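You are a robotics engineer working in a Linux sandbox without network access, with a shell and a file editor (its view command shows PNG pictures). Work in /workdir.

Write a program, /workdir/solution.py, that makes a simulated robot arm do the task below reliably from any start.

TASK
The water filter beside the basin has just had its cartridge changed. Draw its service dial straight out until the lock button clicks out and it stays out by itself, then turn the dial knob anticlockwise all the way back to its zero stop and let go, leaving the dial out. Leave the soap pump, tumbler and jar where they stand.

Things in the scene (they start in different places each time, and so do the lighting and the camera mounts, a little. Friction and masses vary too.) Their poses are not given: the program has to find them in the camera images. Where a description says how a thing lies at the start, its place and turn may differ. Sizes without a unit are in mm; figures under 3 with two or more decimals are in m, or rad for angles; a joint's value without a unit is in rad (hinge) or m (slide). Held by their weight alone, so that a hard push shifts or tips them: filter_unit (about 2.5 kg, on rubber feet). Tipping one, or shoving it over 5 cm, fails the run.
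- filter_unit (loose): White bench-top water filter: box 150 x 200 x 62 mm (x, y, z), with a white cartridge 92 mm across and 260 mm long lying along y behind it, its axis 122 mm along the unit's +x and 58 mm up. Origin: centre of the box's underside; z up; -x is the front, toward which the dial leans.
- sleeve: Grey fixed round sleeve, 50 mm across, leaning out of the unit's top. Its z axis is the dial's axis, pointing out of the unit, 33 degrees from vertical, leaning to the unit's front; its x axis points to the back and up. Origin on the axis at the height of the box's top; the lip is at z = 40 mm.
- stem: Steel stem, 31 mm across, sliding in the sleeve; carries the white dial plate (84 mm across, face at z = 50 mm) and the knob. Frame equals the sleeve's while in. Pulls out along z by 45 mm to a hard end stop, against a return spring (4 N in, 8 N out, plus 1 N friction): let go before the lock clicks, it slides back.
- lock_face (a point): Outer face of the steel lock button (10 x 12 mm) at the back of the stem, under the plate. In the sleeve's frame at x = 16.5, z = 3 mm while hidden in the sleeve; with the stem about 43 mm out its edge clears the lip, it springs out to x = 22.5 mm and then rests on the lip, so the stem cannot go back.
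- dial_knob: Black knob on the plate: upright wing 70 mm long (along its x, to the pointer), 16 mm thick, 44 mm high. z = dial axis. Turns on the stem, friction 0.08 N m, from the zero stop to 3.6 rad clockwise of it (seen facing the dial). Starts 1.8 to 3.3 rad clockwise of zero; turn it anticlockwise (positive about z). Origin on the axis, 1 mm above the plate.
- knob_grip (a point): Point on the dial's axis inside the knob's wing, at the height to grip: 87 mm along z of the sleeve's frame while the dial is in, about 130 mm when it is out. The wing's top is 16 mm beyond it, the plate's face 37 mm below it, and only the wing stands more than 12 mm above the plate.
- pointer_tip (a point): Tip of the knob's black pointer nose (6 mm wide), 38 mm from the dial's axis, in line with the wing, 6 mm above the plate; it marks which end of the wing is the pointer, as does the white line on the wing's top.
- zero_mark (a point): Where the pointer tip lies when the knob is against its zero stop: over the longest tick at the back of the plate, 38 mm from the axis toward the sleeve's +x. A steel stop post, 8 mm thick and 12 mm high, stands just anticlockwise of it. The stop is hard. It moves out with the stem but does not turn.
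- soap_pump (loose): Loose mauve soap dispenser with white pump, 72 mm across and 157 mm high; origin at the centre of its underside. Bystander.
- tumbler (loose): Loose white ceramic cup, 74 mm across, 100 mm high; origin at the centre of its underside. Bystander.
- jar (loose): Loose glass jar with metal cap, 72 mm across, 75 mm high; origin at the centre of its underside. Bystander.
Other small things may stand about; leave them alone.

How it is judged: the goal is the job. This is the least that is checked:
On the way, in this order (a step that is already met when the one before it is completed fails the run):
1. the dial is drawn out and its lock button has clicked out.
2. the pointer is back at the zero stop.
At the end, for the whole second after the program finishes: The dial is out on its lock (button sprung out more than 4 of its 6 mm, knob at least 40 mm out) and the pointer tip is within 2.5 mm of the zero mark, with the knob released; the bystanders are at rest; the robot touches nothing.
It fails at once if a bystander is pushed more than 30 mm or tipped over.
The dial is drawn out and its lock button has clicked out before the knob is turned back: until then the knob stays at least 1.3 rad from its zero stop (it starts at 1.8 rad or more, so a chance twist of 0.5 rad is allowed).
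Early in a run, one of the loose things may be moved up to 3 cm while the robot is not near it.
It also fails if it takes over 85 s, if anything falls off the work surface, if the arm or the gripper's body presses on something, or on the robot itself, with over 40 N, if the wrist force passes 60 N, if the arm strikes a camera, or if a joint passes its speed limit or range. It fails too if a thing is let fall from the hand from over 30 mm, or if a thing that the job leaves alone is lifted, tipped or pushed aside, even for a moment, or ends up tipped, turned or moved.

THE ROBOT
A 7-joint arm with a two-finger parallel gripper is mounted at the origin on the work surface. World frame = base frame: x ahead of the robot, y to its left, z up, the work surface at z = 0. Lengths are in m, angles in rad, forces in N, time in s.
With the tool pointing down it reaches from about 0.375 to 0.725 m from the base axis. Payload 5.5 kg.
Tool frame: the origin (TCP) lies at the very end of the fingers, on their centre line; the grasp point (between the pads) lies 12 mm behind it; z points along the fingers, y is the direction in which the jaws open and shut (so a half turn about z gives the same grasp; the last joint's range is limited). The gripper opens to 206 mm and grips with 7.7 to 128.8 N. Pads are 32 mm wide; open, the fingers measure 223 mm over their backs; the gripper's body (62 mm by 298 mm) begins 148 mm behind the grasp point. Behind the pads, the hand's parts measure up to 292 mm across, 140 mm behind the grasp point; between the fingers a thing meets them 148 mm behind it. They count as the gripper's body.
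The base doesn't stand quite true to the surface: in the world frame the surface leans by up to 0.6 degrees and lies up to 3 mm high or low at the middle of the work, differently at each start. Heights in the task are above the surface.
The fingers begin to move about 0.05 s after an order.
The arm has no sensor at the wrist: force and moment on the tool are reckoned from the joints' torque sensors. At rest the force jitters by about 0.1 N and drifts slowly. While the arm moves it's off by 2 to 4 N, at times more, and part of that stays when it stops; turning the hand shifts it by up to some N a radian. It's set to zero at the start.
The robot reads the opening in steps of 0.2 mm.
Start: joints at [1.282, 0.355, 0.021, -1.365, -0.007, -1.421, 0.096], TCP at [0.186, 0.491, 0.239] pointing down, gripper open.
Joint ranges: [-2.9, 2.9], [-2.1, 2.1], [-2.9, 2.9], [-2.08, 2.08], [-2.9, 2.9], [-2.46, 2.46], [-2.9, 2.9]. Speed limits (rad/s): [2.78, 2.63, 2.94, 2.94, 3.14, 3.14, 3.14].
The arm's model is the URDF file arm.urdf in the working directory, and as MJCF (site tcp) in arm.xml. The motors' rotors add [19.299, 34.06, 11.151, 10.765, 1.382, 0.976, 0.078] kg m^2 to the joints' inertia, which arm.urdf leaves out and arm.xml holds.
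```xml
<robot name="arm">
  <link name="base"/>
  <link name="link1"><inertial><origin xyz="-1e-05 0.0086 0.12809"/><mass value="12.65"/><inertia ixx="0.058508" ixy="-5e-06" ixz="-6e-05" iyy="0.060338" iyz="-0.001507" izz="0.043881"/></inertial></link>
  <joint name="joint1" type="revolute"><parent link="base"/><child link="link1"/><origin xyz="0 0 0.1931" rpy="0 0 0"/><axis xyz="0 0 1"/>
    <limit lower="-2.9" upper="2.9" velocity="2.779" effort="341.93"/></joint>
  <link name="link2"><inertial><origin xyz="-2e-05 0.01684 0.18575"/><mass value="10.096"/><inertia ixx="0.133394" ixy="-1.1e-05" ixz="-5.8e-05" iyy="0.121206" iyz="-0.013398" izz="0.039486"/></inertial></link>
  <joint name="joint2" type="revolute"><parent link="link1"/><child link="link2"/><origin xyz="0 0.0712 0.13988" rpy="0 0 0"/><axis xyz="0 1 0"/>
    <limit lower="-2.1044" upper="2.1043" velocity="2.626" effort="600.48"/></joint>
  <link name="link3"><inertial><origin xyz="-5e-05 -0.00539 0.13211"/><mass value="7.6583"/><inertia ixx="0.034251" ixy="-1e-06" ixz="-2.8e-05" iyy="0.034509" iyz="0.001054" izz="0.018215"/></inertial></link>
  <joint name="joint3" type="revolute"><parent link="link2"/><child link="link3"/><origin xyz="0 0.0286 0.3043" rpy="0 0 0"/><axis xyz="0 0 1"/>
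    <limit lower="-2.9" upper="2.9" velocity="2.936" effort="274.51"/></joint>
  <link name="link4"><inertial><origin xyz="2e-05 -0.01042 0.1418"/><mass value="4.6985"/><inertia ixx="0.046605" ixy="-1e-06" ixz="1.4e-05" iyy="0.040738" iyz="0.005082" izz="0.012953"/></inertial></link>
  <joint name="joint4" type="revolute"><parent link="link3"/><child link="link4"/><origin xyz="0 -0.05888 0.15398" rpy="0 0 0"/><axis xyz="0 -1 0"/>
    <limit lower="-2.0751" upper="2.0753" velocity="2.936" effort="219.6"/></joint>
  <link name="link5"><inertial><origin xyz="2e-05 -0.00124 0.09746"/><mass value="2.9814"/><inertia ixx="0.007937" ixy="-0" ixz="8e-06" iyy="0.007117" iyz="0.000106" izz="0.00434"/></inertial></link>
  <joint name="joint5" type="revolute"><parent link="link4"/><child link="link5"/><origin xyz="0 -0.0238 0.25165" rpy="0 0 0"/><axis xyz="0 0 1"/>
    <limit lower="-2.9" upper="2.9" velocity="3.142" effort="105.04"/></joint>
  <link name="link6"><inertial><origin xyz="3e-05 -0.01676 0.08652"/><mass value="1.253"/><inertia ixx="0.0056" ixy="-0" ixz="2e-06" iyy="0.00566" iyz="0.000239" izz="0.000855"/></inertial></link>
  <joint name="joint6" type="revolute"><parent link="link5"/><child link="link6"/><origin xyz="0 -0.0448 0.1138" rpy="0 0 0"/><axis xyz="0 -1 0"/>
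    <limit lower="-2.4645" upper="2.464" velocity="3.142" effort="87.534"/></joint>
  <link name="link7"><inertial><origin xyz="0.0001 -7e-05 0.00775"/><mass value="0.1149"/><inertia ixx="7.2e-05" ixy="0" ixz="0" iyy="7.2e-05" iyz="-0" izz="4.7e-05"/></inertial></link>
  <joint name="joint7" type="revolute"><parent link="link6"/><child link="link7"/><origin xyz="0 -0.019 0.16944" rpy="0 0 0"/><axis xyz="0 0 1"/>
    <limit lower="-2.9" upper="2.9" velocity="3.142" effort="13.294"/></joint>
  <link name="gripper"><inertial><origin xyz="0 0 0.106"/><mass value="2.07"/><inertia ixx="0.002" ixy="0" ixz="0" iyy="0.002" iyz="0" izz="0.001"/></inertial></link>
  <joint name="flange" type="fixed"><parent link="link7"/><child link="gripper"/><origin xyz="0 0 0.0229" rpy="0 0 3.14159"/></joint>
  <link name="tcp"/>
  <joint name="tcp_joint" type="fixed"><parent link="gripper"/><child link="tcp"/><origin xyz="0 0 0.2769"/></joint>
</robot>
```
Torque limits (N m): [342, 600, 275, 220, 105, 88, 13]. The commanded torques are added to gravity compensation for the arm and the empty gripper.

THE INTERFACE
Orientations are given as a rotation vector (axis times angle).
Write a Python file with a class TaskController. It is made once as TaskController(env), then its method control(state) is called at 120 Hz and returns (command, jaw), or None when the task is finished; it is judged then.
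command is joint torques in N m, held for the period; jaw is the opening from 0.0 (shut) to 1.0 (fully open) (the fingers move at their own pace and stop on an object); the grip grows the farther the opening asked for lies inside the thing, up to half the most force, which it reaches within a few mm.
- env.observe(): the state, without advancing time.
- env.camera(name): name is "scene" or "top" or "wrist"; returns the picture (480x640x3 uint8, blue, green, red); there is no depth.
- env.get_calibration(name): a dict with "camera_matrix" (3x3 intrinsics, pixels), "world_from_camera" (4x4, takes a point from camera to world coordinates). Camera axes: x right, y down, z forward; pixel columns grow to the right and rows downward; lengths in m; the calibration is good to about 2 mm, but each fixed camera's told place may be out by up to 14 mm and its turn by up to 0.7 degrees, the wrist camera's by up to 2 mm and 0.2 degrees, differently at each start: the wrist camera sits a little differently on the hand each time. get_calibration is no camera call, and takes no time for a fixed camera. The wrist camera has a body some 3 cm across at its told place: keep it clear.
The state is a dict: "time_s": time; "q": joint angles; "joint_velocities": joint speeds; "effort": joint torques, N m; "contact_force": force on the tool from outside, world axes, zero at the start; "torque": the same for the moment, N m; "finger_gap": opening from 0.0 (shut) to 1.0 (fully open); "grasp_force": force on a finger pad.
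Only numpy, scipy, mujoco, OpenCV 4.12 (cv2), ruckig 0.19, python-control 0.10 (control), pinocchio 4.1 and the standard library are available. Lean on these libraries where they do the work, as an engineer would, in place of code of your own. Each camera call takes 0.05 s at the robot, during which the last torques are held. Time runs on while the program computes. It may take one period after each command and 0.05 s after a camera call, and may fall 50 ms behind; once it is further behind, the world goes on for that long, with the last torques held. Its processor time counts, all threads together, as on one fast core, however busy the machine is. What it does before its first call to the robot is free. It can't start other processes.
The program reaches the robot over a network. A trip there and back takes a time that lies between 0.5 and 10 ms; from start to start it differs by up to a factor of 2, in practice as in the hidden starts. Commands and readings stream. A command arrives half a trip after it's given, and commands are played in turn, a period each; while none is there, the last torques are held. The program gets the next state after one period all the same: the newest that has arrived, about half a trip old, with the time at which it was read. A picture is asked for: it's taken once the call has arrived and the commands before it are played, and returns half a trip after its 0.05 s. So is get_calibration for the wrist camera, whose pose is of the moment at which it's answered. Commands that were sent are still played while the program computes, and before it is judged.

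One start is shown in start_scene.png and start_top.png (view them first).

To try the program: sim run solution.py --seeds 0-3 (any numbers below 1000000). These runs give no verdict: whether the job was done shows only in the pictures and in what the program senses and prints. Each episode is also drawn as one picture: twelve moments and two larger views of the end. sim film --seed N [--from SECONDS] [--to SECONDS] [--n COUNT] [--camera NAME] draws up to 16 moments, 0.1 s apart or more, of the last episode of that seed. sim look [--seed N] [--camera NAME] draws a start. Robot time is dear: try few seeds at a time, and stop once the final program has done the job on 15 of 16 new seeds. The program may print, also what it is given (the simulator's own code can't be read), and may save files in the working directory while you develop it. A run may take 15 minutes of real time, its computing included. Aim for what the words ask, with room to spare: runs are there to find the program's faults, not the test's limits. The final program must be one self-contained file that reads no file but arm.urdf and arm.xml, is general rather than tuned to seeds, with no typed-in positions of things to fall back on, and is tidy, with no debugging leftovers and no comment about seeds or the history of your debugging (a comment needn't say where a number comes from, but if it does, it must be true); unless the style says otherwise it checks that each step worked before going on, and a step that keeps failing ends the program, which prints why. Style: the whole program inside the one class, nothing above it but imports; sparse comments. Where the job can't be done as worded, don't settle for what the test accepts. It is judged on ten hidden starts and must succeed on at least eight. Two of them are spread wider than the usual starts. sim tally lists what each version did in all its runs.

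View /workdir/start_scene.png

View /workdir/start_top.png

```bash
cd /workdir; ls -la; cat arm.xml; sim --help; nproc; python -V
```

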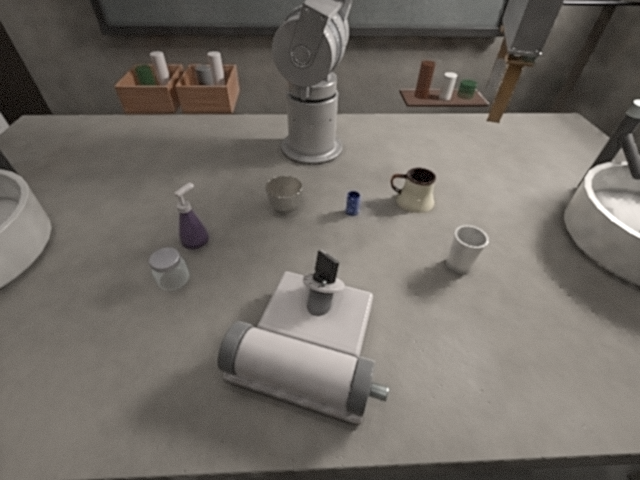

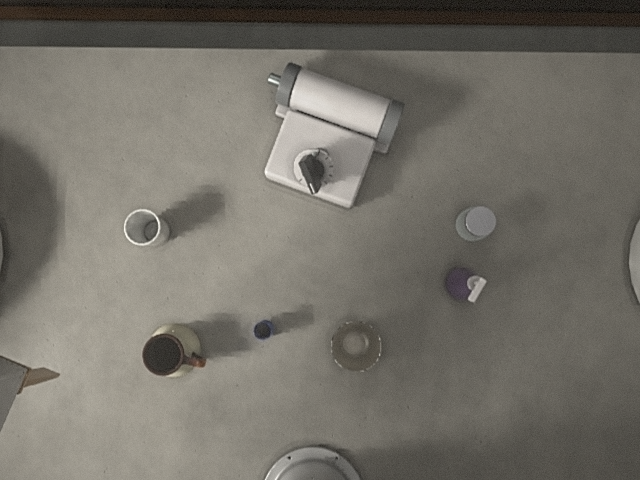

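```text
total 828
drwxr-xr-x  3 agent agent   4096 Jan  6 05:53 .
drwxr-xr-x 23 root  root    4096 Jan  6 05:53 ..
-rw-r--r--  1 agent agent   3490 Jan  1  1970 arm.urdf
-rw-r--r--  1 agent agent   2423 Jan  1  1970 arm.xml
drwxr-xr-x  2 agent agent   4096 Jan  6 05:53 pics
-rw-r--r--  1 agent agent 402042 Jan  1  1970 start_scene.png
-rw-r--r--  1 agent agent 417796 Jan  1  1970 start_top.png
<mujoco model="arm">
  <compiler angle="radian" eulerseq="XYZ"/>
  <worldbody>
    <body name="link1" pos="0 0 0.1931" euler="0 0 0">
      <joint name="joint1" axis="0 0 1" range="-2.9 2.9" armature="19.3"/>
      <inertial pos="-1e-05 0.0086 0.12809" mass="12.65" fullinertia="0.058508 0.060338 0.043881 -5e-06 -6e-05 -0.001507"/>
      <body name="link2" pos="0 0.0712 0.13988" euler="0 0 0">
        <joint name="joint2" axis="0 1 0" range="-2.1044 2.1043" armature="34.1"/>
        <inertial pos="-2e-05 0.01684 0.18575" mass="10.096" fullinertia="0.133394 0.121206 0.039486 -1.1e-05 -5.8e-05 -0.013398"/>
        <body name="link3" pos="0 0.0286 0.3043" euler="0 0 0">
          <joint name="joint3" axis="0 0 1" range="-2.9 2.9" armature="11.2"/>
          <inertial pos="-5e-05 -0.00539 0.13211" mass="7.6583" fullinertia="0.034251 0.034509 0.018215 -1e-06 -2.8e-05 0.001054"/>
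          <body name="link4" pos="0 -0.05888 0.15398" euler="0 0 0">
            <joint name="joint4" axis="0 -1 0" range="-2.0751 2.0753" armature="10.8"/>
            <inertial pos="2e-05 -0.01042 0.1418" mass="4.6985" fullinertia="0.046605 0.040738 0.012953 -1e-06 1.4e-05 0.005082"/>
            <body name="link5" pos="0 -0.0238 0.25165" euler="0 0 0">
              <joint name="joint5" axis="0 0 1" range="-2.9 2.9" armature="1.38"/>
              <inertial pos="2e-05 -0.00124 0.09746" mass="2.9814" fullinertia="0.007937 0.007117 0.00434 -0 8e-06 0.000106"/>
              <body name="link6" pos="0 -0.0448 0.1138" euler="0 0 0">
                <joint name="joint6" axis="0 -1 0" range="-2.4645 2.464" armature="0.976"/>
                <inertial pos="3e-05 -0.01676 0.08652" mass="1.253" fullinertia="0.0056 0.00566 0.000855 -0 2e-06 0.000239"/>
                <body name="link7" pos="0 -0.019 0.16944" euler="0 0 0">
                  <joint name="joint7" axis="0 0 1" range="-2.9 2.9" armature="0.0776"/>
                  <inertial pos="0.0001 -7e-05 0.00775" mass="0.1149" fullinertia="7.2e-05 7.2e-05 4.7e-05 0 0 -0"/>
                  <body name="gripper" pos="0 0 0.0229" euler="0 0 3.14159">
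                    <inertial pos="0 0 0.106" mass="2.07" diaginertia="0.002 0.002 0.001"/>
                    <site name="tcp" pos="0 0 0.2769"/>
                  </body>
                </body>
              </body>
            </body>
          </body>
        </body>
      </body>
    </body>
  </worldbody>
</mujoco>usage: sim [-h] {run,look,film,tally} ...

positional arguments:
  {run,look,film,tally}

options:
  -h, --help            show this help message and exit
4
Python 3.13.15
```

```bash
cd /workdir; for c in run look film tally; do sim $c --help; done; sim tally; for s in 1 2 3 4 5 6; do sim look --seed $s --camera top; done; sim look --seed 1 --camera wrist; ls pics
```

```text
usage: sim run [-h] [--seeds SEEDS] [--film] program

positional arguments:
  program

options:
  -h, --help     show this help message and exit
  --seeds SEEDS
  --film
usage: sim look [-h] [--seed SEED] [--camera CAMERA]

options:
  -h, --help       show this help message and exit
  --seed SEED
  --camera CAMERA
usage: sim film [-h] [--seed SEED] [--from START] [--to STOP] [--n N]
                [--camera CAMERA]

options:
  -h, --help       show this help message and exit
  --seed SEED
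  --from START
  --to STOP
  --n N
  --camera CAMERA
usage: sim tally [-h] [program]

positional arguments:
  program

options:
  -h, --help  show this help message and exit
no runs yet
picture: /workdir/pics/look_1.png
picture: /workdir/pics/look_2.png
picture: /workdir/pics/look_3.png
picture: /workdir/pics/look_4.png
picture: /workdir/pics/look_5.png
picture: /workdir/pics/look_6.png
picture: /workdir/pics/look_7.png
look_1.png
look_2.png
look_3.png
look_4.png
look_5.png
look_6.png
look_7.png
```

```bash
cd /workdir; python -c "
import cv2,numpy as np
I=[cv2.imread(f'pics/look_{i}.png') for i in range(1,8)]
print([i.shape for i in I])
cv2.imwrite('m.png',np.vstack([np.hstack(I[:3]),np.hstack(I[3:6])]))"
```

View /workdir/m.png

View /workdir/pics/look_7.png

```text
[(480, 640, 3), (480, 640, 3), (480, 640, 3), (480, 640, 3), (480, 640, 3), (480, 640, 3), (480, 640, 3)]
```

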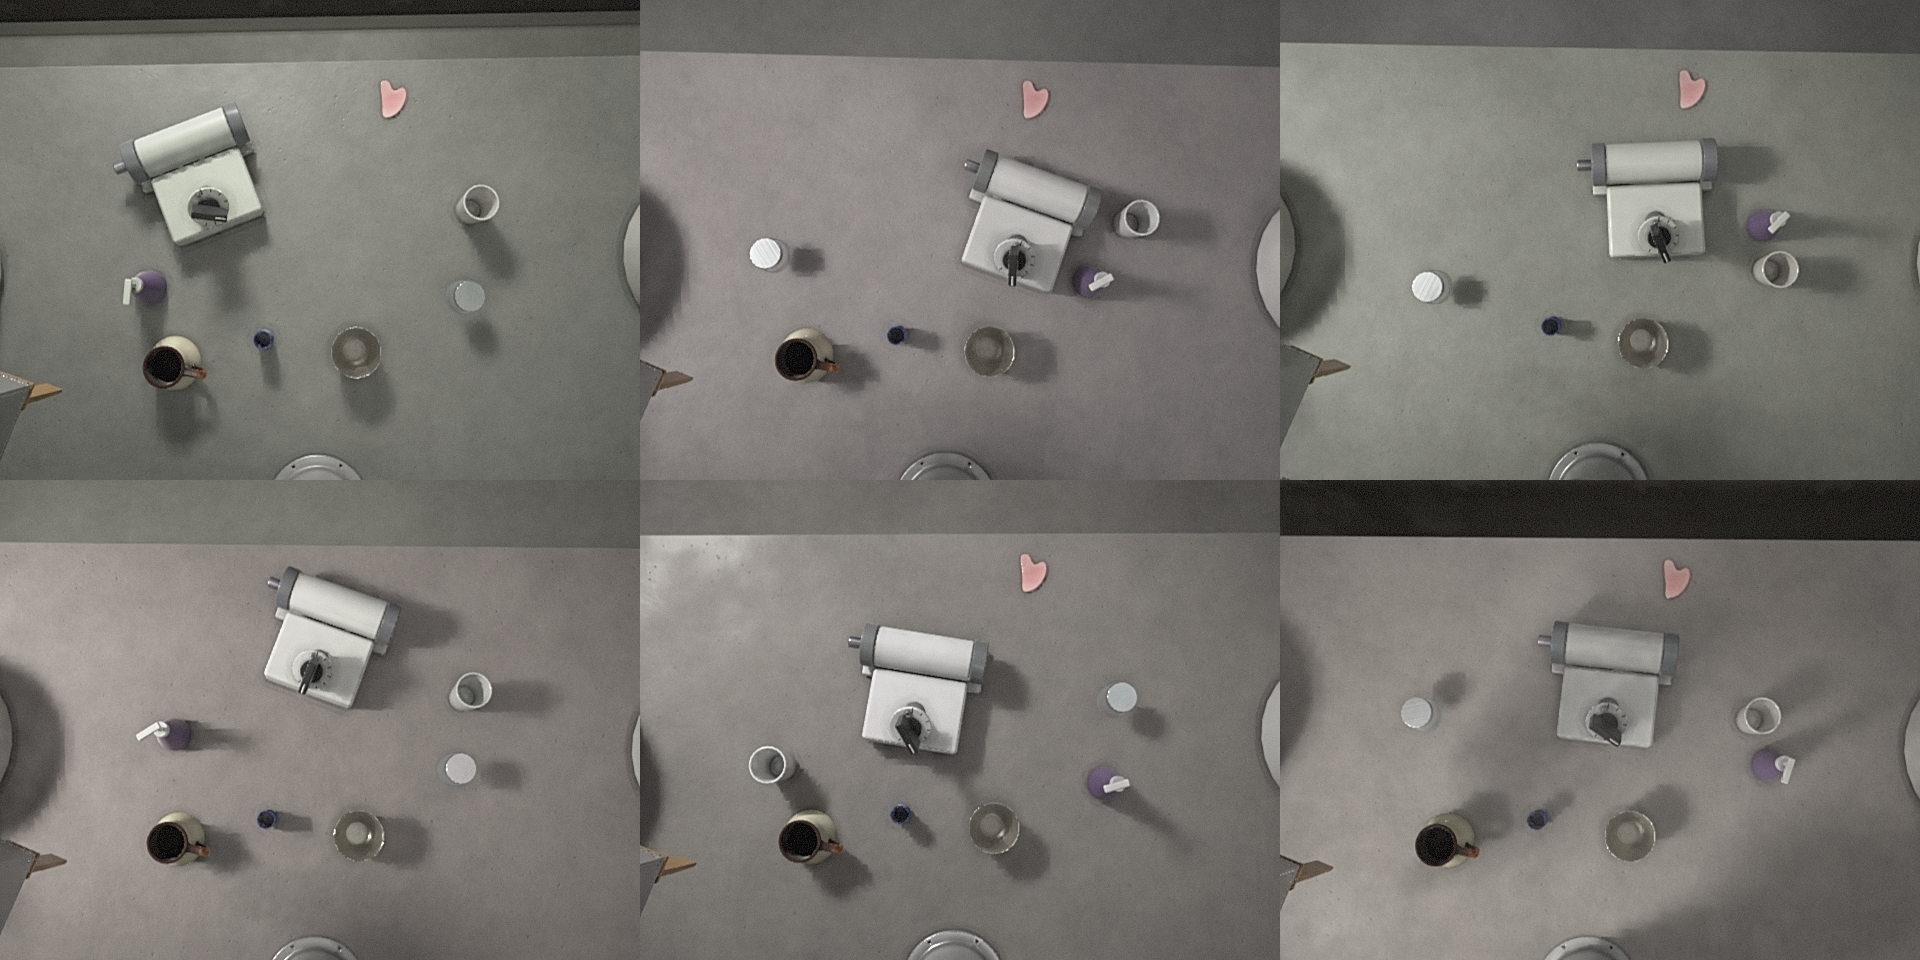

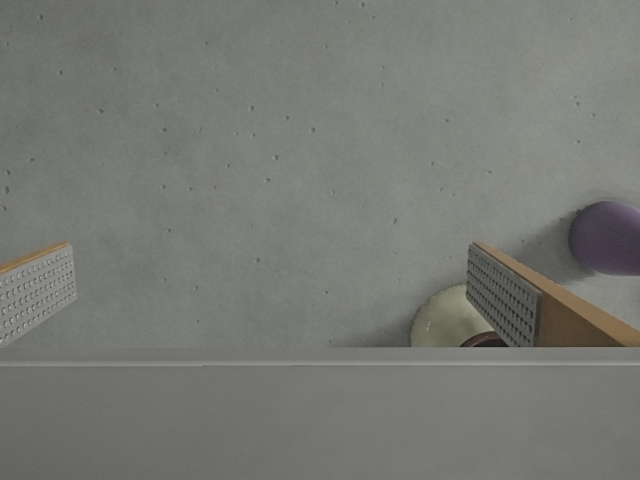

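```bash
cd /workdir; mkdir -p dev data; cat > dev/probe.py <<'E'
import numpy as np, cv2, pickle, time, mujoco
class TaskController:
    def __init__(s, env):
        s.env=env
        np.set_printoptions(precision=4,suppress=True,linewidth=150)
        st=env.observe(); print(st)
        d={}
        for n in ("top","scene","wrist"):
            c=env.get_calibration(n); print(n,c); d[n]=(env.camera(n),c)
        m=mujoco.MjModel.from_xml_path("arm.xml"); D=mujoco.MjData(m); D.qpos[:]=st["q"]; mujoco.mj_forward(m,D)
        T=np.eye(4);T[:3,:3]=D.site_xmat[0].reshape(3,3);T[:3,3]=D.site_xpos[0]
        print(T); print(np.linalg.inv(T)@np.array(d["wrist"][1]["world_from_camera"]))
        print(env.observe())
        pickle.dump(d,open("data/p%d.pkl"%(time.time()*10),"wb"))
    def control(s,st): return None
E
sim run dev/probe.py --seeds 0; ls data pics
```

```text
seed 0: ran (1.46 s)
  peaks (forces smoothed over 0.04 s; joint_speed as a share of its limit): {'wrist_N': 0.04, 'joint_speed': 0.0}
  printed:
    {'time_s': 0.0, 'q': array([ 1.2825,  0.3552,  0.0213, -1.3659, -0.0073, -1.4215,  0.0955]), 'joint_velocities': array([-0.0006, -0.0002, -0.0005, -0.    ,  0.0003,  0.0009,  0.0001]), 'effort': array([ -0.0543, -64.4693,  -3.7081,  28.7589,  -2.1546,  -0.0295,   0.0225]), 'contact_force': array([0., 0., 0.]), 'torque': array([-0.0027, -0.0017, -0.004 ]), 'grasp_force': 0.0, 'finger_gap': 1.0001896887159532}
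    top {'camera_matrix': array([[577.0343,   0.    , 318.6724],
           [  0.    , 577.0343, 238.0563],
           [  0.    ,   0.    ,   1.    ]]), 'world_from_camera': array([[-0.013 , -0.9939,  0.1093,  0.432 ],
           [-0.9999,  0.0134,  0.0027, -0.0231],
           [-0.0042, -0.1093, -0.994 ,  1.243 ],
           [ 0.    ,  0.    ,  0.    ,  1.    ]])}
    scene {'camera_matrix': array([[342.1702,   0.    , 319.7544],
           [  0.    , 342.1702, 241.3396],
           [  0.    ,   0.    ,   1.    ]]), 'world_from_camera': array([[ 0.0642,  0.7141, -0.6971,  1.1003],
           [ 0.9978, -0.0348,  0.0563, -0.0514],
           [ 0.0159, -0.6991, -0.7148,  0.6831],
           [ 0.    ,  0.    ,  0.    ,  1.    ]])}
    wrist {'camera_matrix': array([[500.8331,   0.    , 319.8029],
           [  0.    , 500.8331, 230.7231],
           [  0.    ,   0.    ,   1.    ]]), 'world_from_camera': array([[ 0.935 , -0.3485, -0.0662,  0.2336],
           [-0.3547, -0.9183, -0.176 ,  0.5468],
           [ 0.0006,  0.1881, -0.9822,  0.4949],
           [ 0.    ,  0.    ,  0.    ,  1.    ]])}
    [[ 0.3549  0.9349 -0.0004  0.1861]
     [ 0.9349 -0.3549 -0.0009  0.4905]
     [-0.0009 -0.0001 -1.      0.2381]
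     [ 0.      0.      0.      1.    ]]
    [[ 0.0002 -0.9823 -0.1871  0.0693]
     [ 1.      0.      0.0007  0.0244]
     [-0.0006 -0.1871  0.9823 -0.2569]
     [ 0.      0.      0.      1.    ]]
    {'time_s': 0.1583, 'q': array([ 1.2825,  0.3552,  0.0213, -1.3659, -0.0073, -1.4215,  0.0955]), 'joint_velocities': array([ 0.0001,  0.0001,  0.0004,  0.0001, -0.0002, -0.0002,  0.0004]), 'effort': array([ -0.0485, -64.66  ,  -3.7057,  28.7283,  -2.1575,  -0.0014,   0.036 ]), 'contact_force': array([-0.0788,  0.0207, -0.0568]), 'torque': array([-0.006 ,  0.0022,  0.0023]), 'grasp_force': 0.0, 'finger_gap': 1.0001896887159532}
1 run
data:
p17992148511.pkl

pics:
look_1.png
look_2.png
look_3.png
look_4.png
look_5.png
look_6.png
look_7.png
```

```bash
cd /workdir; cat > dev/ik0.py <<'E'
import numpy as np, mujoco
from scipy.optimize import least_squares
from scipy.spatial.transform import Rotation as R
np.set_printoptions(precision=2,suppress=True,linewidth=150)
m=mujoco.MjModel.from_xml_path("arm.xml"); D=mujoco.MjData(m)
lo,hi=m.jnt_range.T
def fk(q):
    D.qpos[:]=q; mujoco.mj_kinematics(m,D); return D.site_xpos[0].copy(),D.site_xmat[0].reshape(3,3).copy()
a=np.radians(33)
rng=np.random.default_rng(0)
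for r in (0.46,0.5,0.54,0.58,0.62,0.68):
  for yaw in (-0.4,0,0.4):
    ax=np.array([-np.sin(a)*np.cos(yaw),-np.sin(a)*np.sin(yaw),np.cos(a)])
    p=np.array([r,0,0.135])+ax*0.01
    def f(x):
        P,Q=fk(np.r_[x,0]); return np.r_[(P-p)*100,(Q[:,2]+ax)*30, x[3]*0.1]
    S=[]
    for k in range(30):
        x0=rng.uniform(lo[:6]*.6,hi[:6]*.6); x0[3]=-1.5
        s=least_squares(f,x0,bounds=(lo[:6]+.02,hi[:6]-.02)); S.append((s.cost,s.x,np.linalg.norm(s.fun[:6])))
    S.sort(key=lambda t:t[0]); print(r,yaw,S[0][1],round(S[0][2],3), '|',S[8][1],round(S[8][2],3))
E
python dev/ik0.py
python - <<'E'
import pickle,glob,numpy as np,cv2
d=pickle.load(open(glob.glob('/workdir/data/*.pkl')[0],'rb'))
im,c=d['top'];K=c['camera_matrix'];T=c['world_from_camera']
for u in [(313,170),(375,262),(207,210)]:
    r=T[:3,:3]@np.linalg.inv(K)@[*u,1];print(T[:3,3]+r*(0.135-T[2,3])/r[2])
a=cv2.resize(im[50:220,250:420],None,fx=5,fy=5,interpolation=cv2.INTER_CUBIC)
b=cv2.resize(d['scene'][0][245:425,215:395],(850,850),interpolation=cv2.INTER_CUBIC)
cv2.imwrite('/workdir/m.png',np.hstack([a,b]))
E
```

View /workdir/m.png

```text
0.46 -0.4 [ 2.57 -0.69 -1.28 -2.04  1.94  1.6 ] 0.001 | [ 1.29  1.13 -1.65 -2.06  1.38 -0.9 ] 0.219
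0.46 0 [ 2.06 -0.68 -1.2  -2.06  2.    1.19] 1.542 | [ 1.02  0.87 -1.58 -2.06  1.43 -1.  ] 1.742
0.46 0.4 [ 0.58  0.78 -1.45 -2.04  1.47 -1.28] 0.001 | [ 0.58  0.78 -1.45 -2.04  1.47 -1.28] 0.001
0.5 -0.4 [ 1.2   1.14 -1.62 -1.98  1.4  -0.91] 0.001 | [ 1.2   1.14 -1.62 -1.98  1.4  -0.91] 0.001
0.5 0 [ 0.99  0.85 -1.5  -2.05  1.5  -0.91] 0.001 | [ 0.99  0.85 -1.5  -2.05  1.5  -0.91] 0.001
0.5 0.4 [ 0.55  0.86 -1.44 -1.96  1.52 -1.32] 0.001 | [ 0.55  0.86 -1.44 -1.96  1.52 -1.32] 0.001
0.54 -0.4 [ 2.62 -0.83 -1.33 -1.87  1.78  1.68] 0.001 | [ 1.12  1.17 -1.6  -1.89  1.42 -0.94] 0.001
0.54 0 [ 2.22 -0.78 -1.3  -1.96  1.85  1.25] 0.001 | [ 0.91  0.91 -1.47 -1.96  1.52 -0.96] 0.001
0.54 0.4 [ 0.53  0.92 -1.43 -1.87  1.56 -1.35] 0.001 | [ 0.53  0.92 -1.43 -1.87  1.56 -1.35] 0.001
0.58 -0.4 [ 1.04  1.2  -1.58 -1.79  1.43 -0.97] 0.001 | [ 1.04  1.2  -1.58 -1.79  1.43 -0.97] 0.001
0.58 0 [ 2.3  -0.85 -1.32 -1.86  1.79  1.31] 0.001 | [ 0.84  0.97 -1.46 -1.87  1.54 -1.01] 0.001
0.58 0.4 [ 0.5   0.98 -1.42 -1.78  1.59 -1.37] 0.001 | [ 0.5   0.98 -1.42 -1.78  1.59 -1.37] 0.001
0.62 -0.4 [ 0.97  1.23 -1.58 -1.7   1.44 -0.99] 0.001 | [ 0.97  1.23 -1.58 -1.7   1.44 -0.99] 0.001
0.62 0 [ 2.36 -0.91 -1.35 -1.77  1.74  1.36] 0.001 | [ 0.78  1.03 -1.45 -1.77  1.56 -1.05] 0.001
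0.62 0.4 [ 0.48  1.02 -1.41 -1.68  1.62 -1.38] 0.001 | [ 0.48  1.02 -1.41 -1.68  1.62 -1.38] 0.001
0.68 -0.4 [ 0.86  1.28 -1.57 -1.54  1.45 -1.03] 0.001 | [ 0.86  1.28 -1.57 -1.54  1.45 -1.03] 0.001
0.68 0 [ 0.7   1.1  -1.45 -1.62  1.59 -1.09] 0.001 | [ 0.7   1.1  -1.45 -1.62  1.59 -1.09] 0.001
0.68 0.4 [ 0.43  1.09 -1.4  -1.53  1.66 -1.38] 0.001 | [ 0.43  1.09 -1.4  -1.53  1.66 -1.38] 0.001
[ 0.68802261 -0.01066522  0.135     ]
[ 0.50611822 -0.12768501  0.135     ]
[0.6116641  0.19631332 0.135     ]
```

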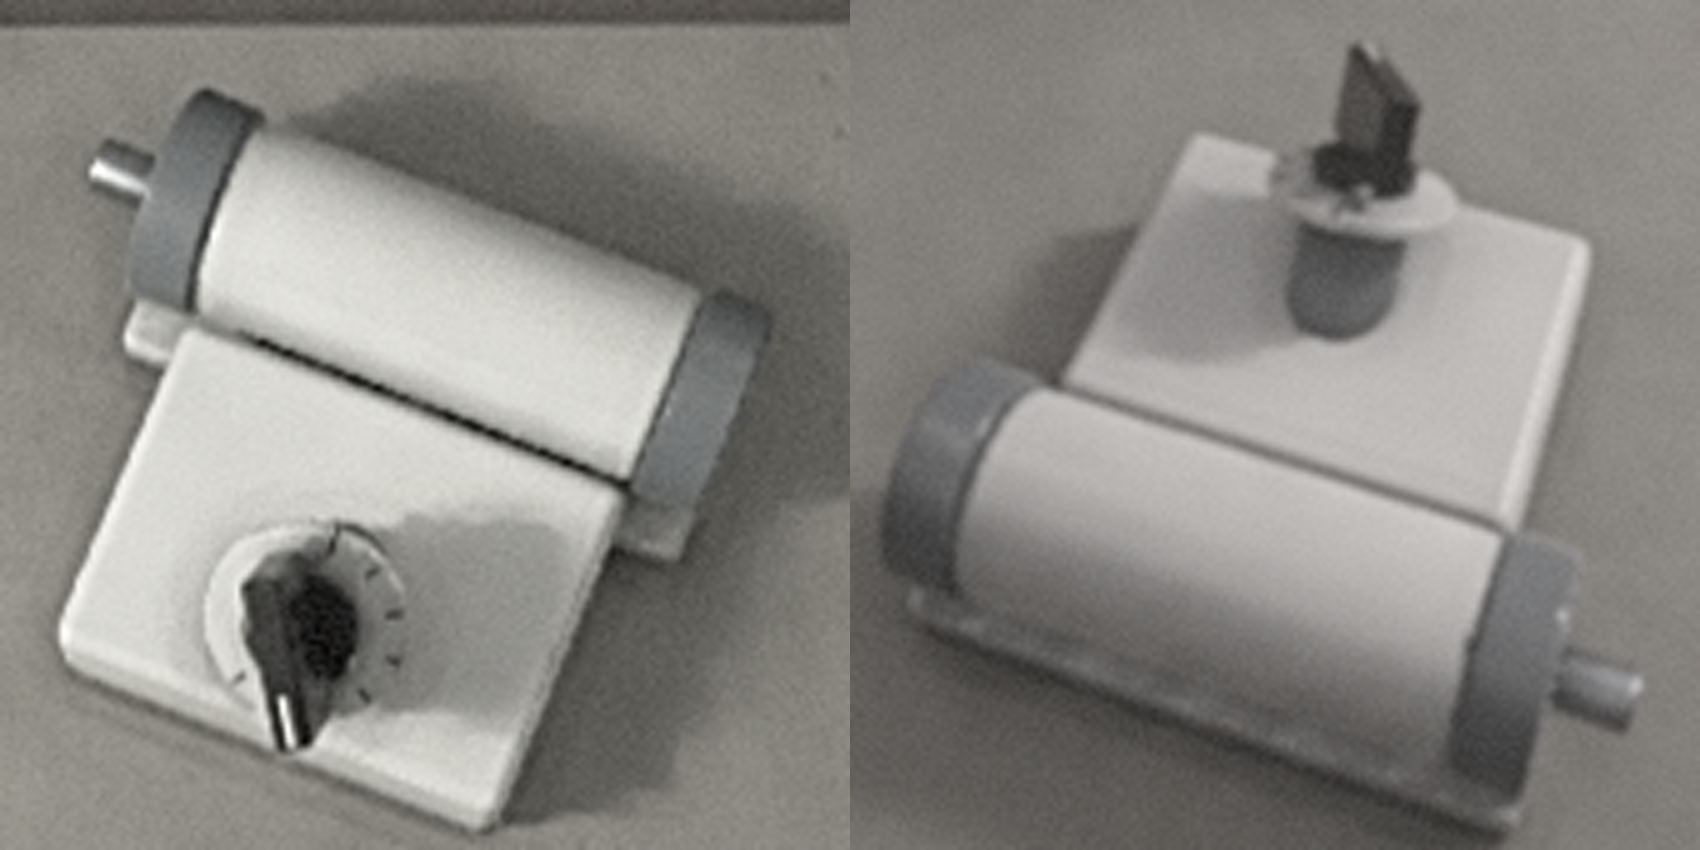

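```bash
cd /workdir; cat > dev/ik1.py <<'E'
import numpy as np, mujoco
from scipy.optimize import least_squares
from scipy.spatial.transform import Rotation as R
np.set_printoptions(precision=2,suppress=True,linewidth=170)
m=mujoco.MjModel.from_xml_path("arm.xml"); D=mujoco.MjData(m)
def fk(q):
    D.qpos[:]=q; mujoco.mj_kinematics(m,D); return D.site_xpos[0].copy(),D.site_xmat[0].reshape(3,3).copy()
a=np.radians(33)
for q3 in (-1.0,-1.25,-1.5,-1.8):
 for r in (0.47,0.52,0.6,0.72):
  for yaw in (-0.45,0,0.45):
    S=R.from_euler('ZY',[yaw,-a]).as_matrix()
    out=[]
    for h in (0,0.05,0.14):
      p=np.array([r,0,0.135])+S[:,2]*(h-0.012); Rt=S@np.diag([1,-1,-1])
      def f(x):
        P,Q=fk(np.r_[x[:2],q3,x[2:]]); return np.r_[(P-p),R.from_matrix(Q@Rt.T).as_rotvec()]
      s=least_squares(f,[.9,.9,-1.9,1.5,-1,0]); out.append(s.x)
    print(q3,r,yaw,*out)
E
python dev/ik1.py
```

```text
-1.0 0.47 -0.45 [ 1.21  0.49 -2.42 -1.48  0.    2.28] [ 1.62  0.26 -2.28 -0.61 -0.53  1.61] [ 2.27 -0.26 -2.18 -0.81 -1.34  2.04]
-1.0 0.47 0 [ 1.1   0.32 -2.2   0.73 -0.24 -0.46] [ 1.62 -0.3  -2.43 -1.08 -0.64  1.41] [ 1.67 -0.31 -2.3  -0.94 -0.75  1.26]
-1.0 0.47 0.45 [ 0.47  0.44 -2.04  1.22 -0.85 -1.72] [ 0.58  0.24 -2.03  0.94 -0.79 -1.45] [ 0.85 -0.16 -2.    0.29 -0.77 -0.79]
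-1.0 0.52 -0.45 [ 1.23  0.65 -2.06  0.32 -0.31  0.61] [ 1.39  0.45 -2.13 -0.21 -0.42  1.14] [ 1.81  0.05 -2.1  -0.64 -0.93  1.64]
-1.0 0.52 0 [ 0.91  0.47 -2.05  1.05 -0.4  -0.82] [ 1.19  0.22 -2.18  0.17 -0.28  0.11] [ 1.66 -0.31 -2.22 -0.87 -0.79  1.16]
-1.0 0.52 0.45 [ 0.45  0.56 -1.93  1.28 -0.92 -1.7 ] [ 0.49  0.4  -1.92  1.08 -0.89 -1.53] [ 0.71  0.05 -1.9   0.57 -0.84 -1.04]
-1.0 0.6 -0.45 [ 1.02  0.78 -1.82  0.6  -0.43  0.29] [ 1.14  0.65 -1.86  0.29 -0.47  0.59] [ 1.38  0.39 -1.89 -0.2  -0.68  1.06]
-1.0 0.6 0 [ 0.76  0.65 -1.85  1.17 -0.56 -0.91] [ 0.87  0.5  -1.88  0.87 -0.51 -0.62] [ 1.24  0.1  -2.01 -0.13 -0.52  0.36]
-1.0 0.6 0.45 [ 0.41  0.71 -1.73  1.34 -1.   -1.62] [ 0.42  0.59 -1.74  1.19 -1.   -1.52] [ 0.47  0.36 -1.71  0.91 -1.02 -1.31]
-1.0 0.72 -0.45 [ 0.8   0.96 -1.47  0.73 -0.61  0.19] [ 0.87  0.86 -1.5   0.58 -0.64  0.31] [ 1.01  0.69 -1.53  0.3  -0.73  0.54]
-1.0 0.72 0 [ 0.6   0.87 -1.52  1.2  -0.72 -0.8 ] [ 0.65  0.75 -1.56  1.05 -0.71 -0.7 ] [ 0.78  0.54 -1.6   0.72 -0.72 -0.45]
-1.0 0.72 0.45 [ 0.33  0.91 -1.41  1.38 -1.09 -1.43] [ 0.33  0.81 -1.42  1.28 -1.11 -1.4 ] [ 0.33  0.64 -1.42  1.11 -1.17 -1.31]
-1.25 0.47 -0.45 [ 1.38  0.8  -2.08  0.84 -0.43  0.15] [ 1.64  0.61 -2.15  0.22 -0.44  0.82] [ 2.26  0.08 -2.14 -0.6  -1.01  1.8 ]
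-1.25 0.47 0 [ 1.08  0.55 -2.13  1.28 -0.51 -1.03] [ 1.58  0.24 -2.3   0.06 -0.23  0.34] [ 1.57  0.18 -2.2  -0.07 -0.36  0.43]
-1.25 0.47 0.45 [ 0.52  0.68 -2.02  1.42 -1.12 -1.87] [ 0.62  0.47 -2.    1.19 -1.01 -1.68] [ 0.87  0.09 -1.93  0.67 -0.88 -1.17]
-1.25 0.52 -0.45 [ 1.22  0.87 -1.95  0.97 -0.51 -0.01] [ 1.4   0.73 -1.99  0.56 -0.5   0.4 ] [ 1.91  0.28 -2.06 -0.37 -0.78  1.39]
-1.25 0.52 0 [ 0.94  0.69 -2.01  1.38 -0.66 -1.11] [ 1.17  0.47 -2.04  0.94 -0.49 -0.66] [ 1.58  0.13 -2.12 -0.14 -0.46  0.47]
-1.25 0.52 0.45 [ 0.5   0.78 -1.9   1.47 -1.18 -1.81] [ 0.54  0.62 -1.89  1.29 -1.12 -1.7 ] [ 0.77  0.25 -1.86  0.85 -0.97 -1.29]
-1.25 0.6 -0.45 [ 1.04  0.99 -1.75  1.06 -0.63 -0.09] [ 1.15  0.87 -1.77  0.82 -0.63  0.13] [ 1.4   0.63 -1.8   0.3  -0.69  0.61]
-1.25 0.6 0 [ 0.79  0.86 -1.82  1.44 -0.81 -1.07] [ 0.9   0.7  -1.84  1.22 -0.73 -0.9 ] [ 1.28  0.34 -1.91  0.46 -0.58 -0.17]
-1.25 0.6 0.45 [ 0.45  0.91 -1.71  1.53 -1.24 -1.69] [ 0.46  0.79 -1.71  1.4  -1.22 -1.64] [ 0.51  0.56 -1.68  1.14 -1.2  -1.48]
-1.25 0.72 -0.45 [ 0.81  1.13 -1.42  1.09 -0.78 -0.03] [ 0.88  1.04 -1.44  0.96 -0.79  0.06] [ 1.02  0.87 -1.46  0.68 -0.84  0.26]
-1.25 0.72 0 [ 0.63  1.04 -1.5   1.46 -0.93 -0.91] [ 0.68  0.93 -1.53  1.33 -0.91 -0.85] [ 0.8   0.72 -1.56  1.04 -0.89 -0.67]
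-1.25 0.72 0.45 [ 0.36  1.07 -1.39  1.6  -1.29 -1.48] [ 0.36  0.98 -1.4   1.5  -1.3  -1.46] [ 0.36  0.81 -1.39  1.33 -1.34 -1.4 ]
-1.5 0.47 -0.45 [ 1.29  1.06 -2.03  1.3  -0.74 -0.3 ] [ 1.49  0.92 -2.04  0.97 -0.67  0.04] [ 2.23  0.43 -2.12 -0.16 -0.79  1.33]
-1.5 0.47 0 [ 0.98  0.87 -2.12  1.57 -0.93 -1.29] [ 1.31  0.6  -2.12  1.18 -0.64 -0.88] [ 1.69  0.39 -2.13  0.52 -0.46 -0.09]
-1.5 0.47 0.45 [ 0.47  0.98 -2.01  1.59 -1.49 -2.  ] [ 0.53  0.79 -1.99  1.43 -1.39 -1.91] [ 0.92  0.31 -1.92  0.94 -1.05 -1.41]
-1.5 0.52 -0.45 [ 1.16  1.12 -1.92  1.35 -0.81 -0.33] [ 1.31  0.99 -1.92  1.09 -0.75 -0.1 ] [ 2.56 -0.01 -2.11 -0.67 -1.1   1.85]
-1.5 0.52 0 [ 0.88  0.98 -2.01  1.62 -1.03 -1.26] [ 1.05  0.78 -2.01  1.38 -0.87 -1.07] [ 1.64  0.37 -2.05  0.47 -0.53 -0.09]
-1.5 0.52 0.45 [ 0.47  1.05 -1.9   1.65 -1.51 -1.89] [ 0.49  0.9  -1.88  1.51 -1.45 -1.85] [ 0.61  0.59 -1.82  1.2  -1.32 -1.64]
-1.5 0.6 -0.45 [ 1.    1.21 -1.72  1.39 -0.9  -0.31] [ 1.1   1.1  -1.73  1.2  -0.87 -0.17] [ 1.32  0.89 -1.72  0.81 -0.85  0.16]
-1.5 0.6 0 [ 0.77  1.11 -1.81  1.66 -1.12 -1.16] [ 0.85  0.96 -1.82  1.5  -1.04 -1.08] [ 1.12  0.65 -1.82  1.06 -0.86 -0.73]
-1.5 0.6 0.45 [ 0.44  1.15 -1.71  1.73 -1.53 -1.73] [ 0.44  1.02 -1.71  1.61 -1.51 -1.72] [ 0.47  0.8  -1.66  1.38 -1.48 -1.63]
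-1.5 0.72 -0.45 [ 0.79  1.31 -1.4   1.39 -0.98 -0.17] [ 0.86  1.22 -1.42  1.27 -0.99 -0.12] [ 0.98  1.06 -1.42  1.03 -1.01  0.03]
-1.5 0.72 0 [ 0.62  1.23 -1.49  1.69 -1.17 -0.96] [ 0.66  1.13 -1.52  1.58 -1.16 -0.94] [ 0.77  0.93 -1.53  1.34 -1.12 -0.84]
-1.5 0.72 0.45 [ 0.36  1.25 -1.39  1.82 -1.51 -1.49] [ 0.35  1.16 -1.4   1.72 -1.53 -1.49] [ 0.34  0.99 -1.38  1.56 -1.56 -1.48]
-1.8 0.47 -0.45 [ 1.11  1.39 -2.04  1.6  -1.19 -0.56] [ 1.26  1.26 -2.02  1.4  -1.09 -0.4 ] [ 1.62  1.02 -1.96  0.95 -0.98  0.06]
-1.8 0.47 0 [ 0.75  1.28 -2.14  1.77 -1.51 -1.44] [ 0.91  1.07 -2.12  1.59 -1.33 -1.34] [ 1.77  0.59 -2.11  0.84 -0.71 -0.43]
-1.8 0.47 0.45 [ 1.95 -0.44 -2.09  2.66  0.43 -3.19] [ 1.75 -0.28 -2.15  3.21  0.43 -3.78] [ 1.56  0.2  -1.99  0.74 -0.84 -1.06]
-1.8 0.52 -0.45 [ 1.02  1.43 -1.93  1.64 -1.23 -0.52] [ 1.13  1.3  -1.91  1.46 -1.16 -0.42] [ 1.4   1.09 -1.86  1.09 -1.06 -0.1 ]
-1.8 0.52 0 [ 0.72  1.34 -2.03  1.82 -1.54 -1.34] [ 0.81  1.17 -2.02  1.66 -1.42 -1.29] [ 1.2   0.81 -1.97  1.26 -1.08 -0.96]
-1.8 0.52 0.45 [ 0.33  1.38 -1.92  1.85 -1.97 -1.93] [ 0.32  1.24 -1.9   1.72 -1.93 -1.96] [ 0.34  0.99 -1.82  1.49 -1.85 -1.93]
-1.8 0.6 -0.45 [ 0.89  1.47 -1.73  1.67 -1.25 -0.43] [ 0.97  1.37 -1.73  1.53 -1.22 -0.37] [ 1.15  1.17 -1.7   1.25 -1.16 -0.19]
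-1.8 0.6 0 [ 0.66  1.41 -1.83  1.89 -1.53 -1.18] [ 0.71  1.27 -1.84  1.75 -1.48 -1.17] [ 0.88  1.01 -1.81  1.47 -1.34 -1.06]
-1.8 0.6 0.45 [ 2.29 -0.53 -2.08 -1.02 -0.51  0.67] [ 0.33  1.31 -1.72  1.85 -1.9  -1.75] [ 0.32  1.1  -1.67  1.64 -1.88 -1.76]
-1.8 0.72 -0.45 [ 0.72  1.51 -1.41  1.69 -1.25 -0.26] [ 0.77  1.42 -1.42  1.59 -1.26 -0.23] [ 0.88  1.27 -1.41  1.39 -1.27 -0.15]
-1.8 0.72 0 [ 0.55  1.46 -1.51  1.95 -1.47 -0.96] [ 0.58  1.37 -1.54  1.85 -1.48 -0.97] [ 0.65  1.18 -1.54  1.65 -1.46 -0.95]
-1.8 0.72 0.45 [ 0.3   1.46 -1.41  2.08 -1.78 -1.45] [ 0.28  1.37 -1.42  1.99 -1.81 -1.48] [ 0.26  1.21 -1.4   1.84 -1.86 -1.51]
```

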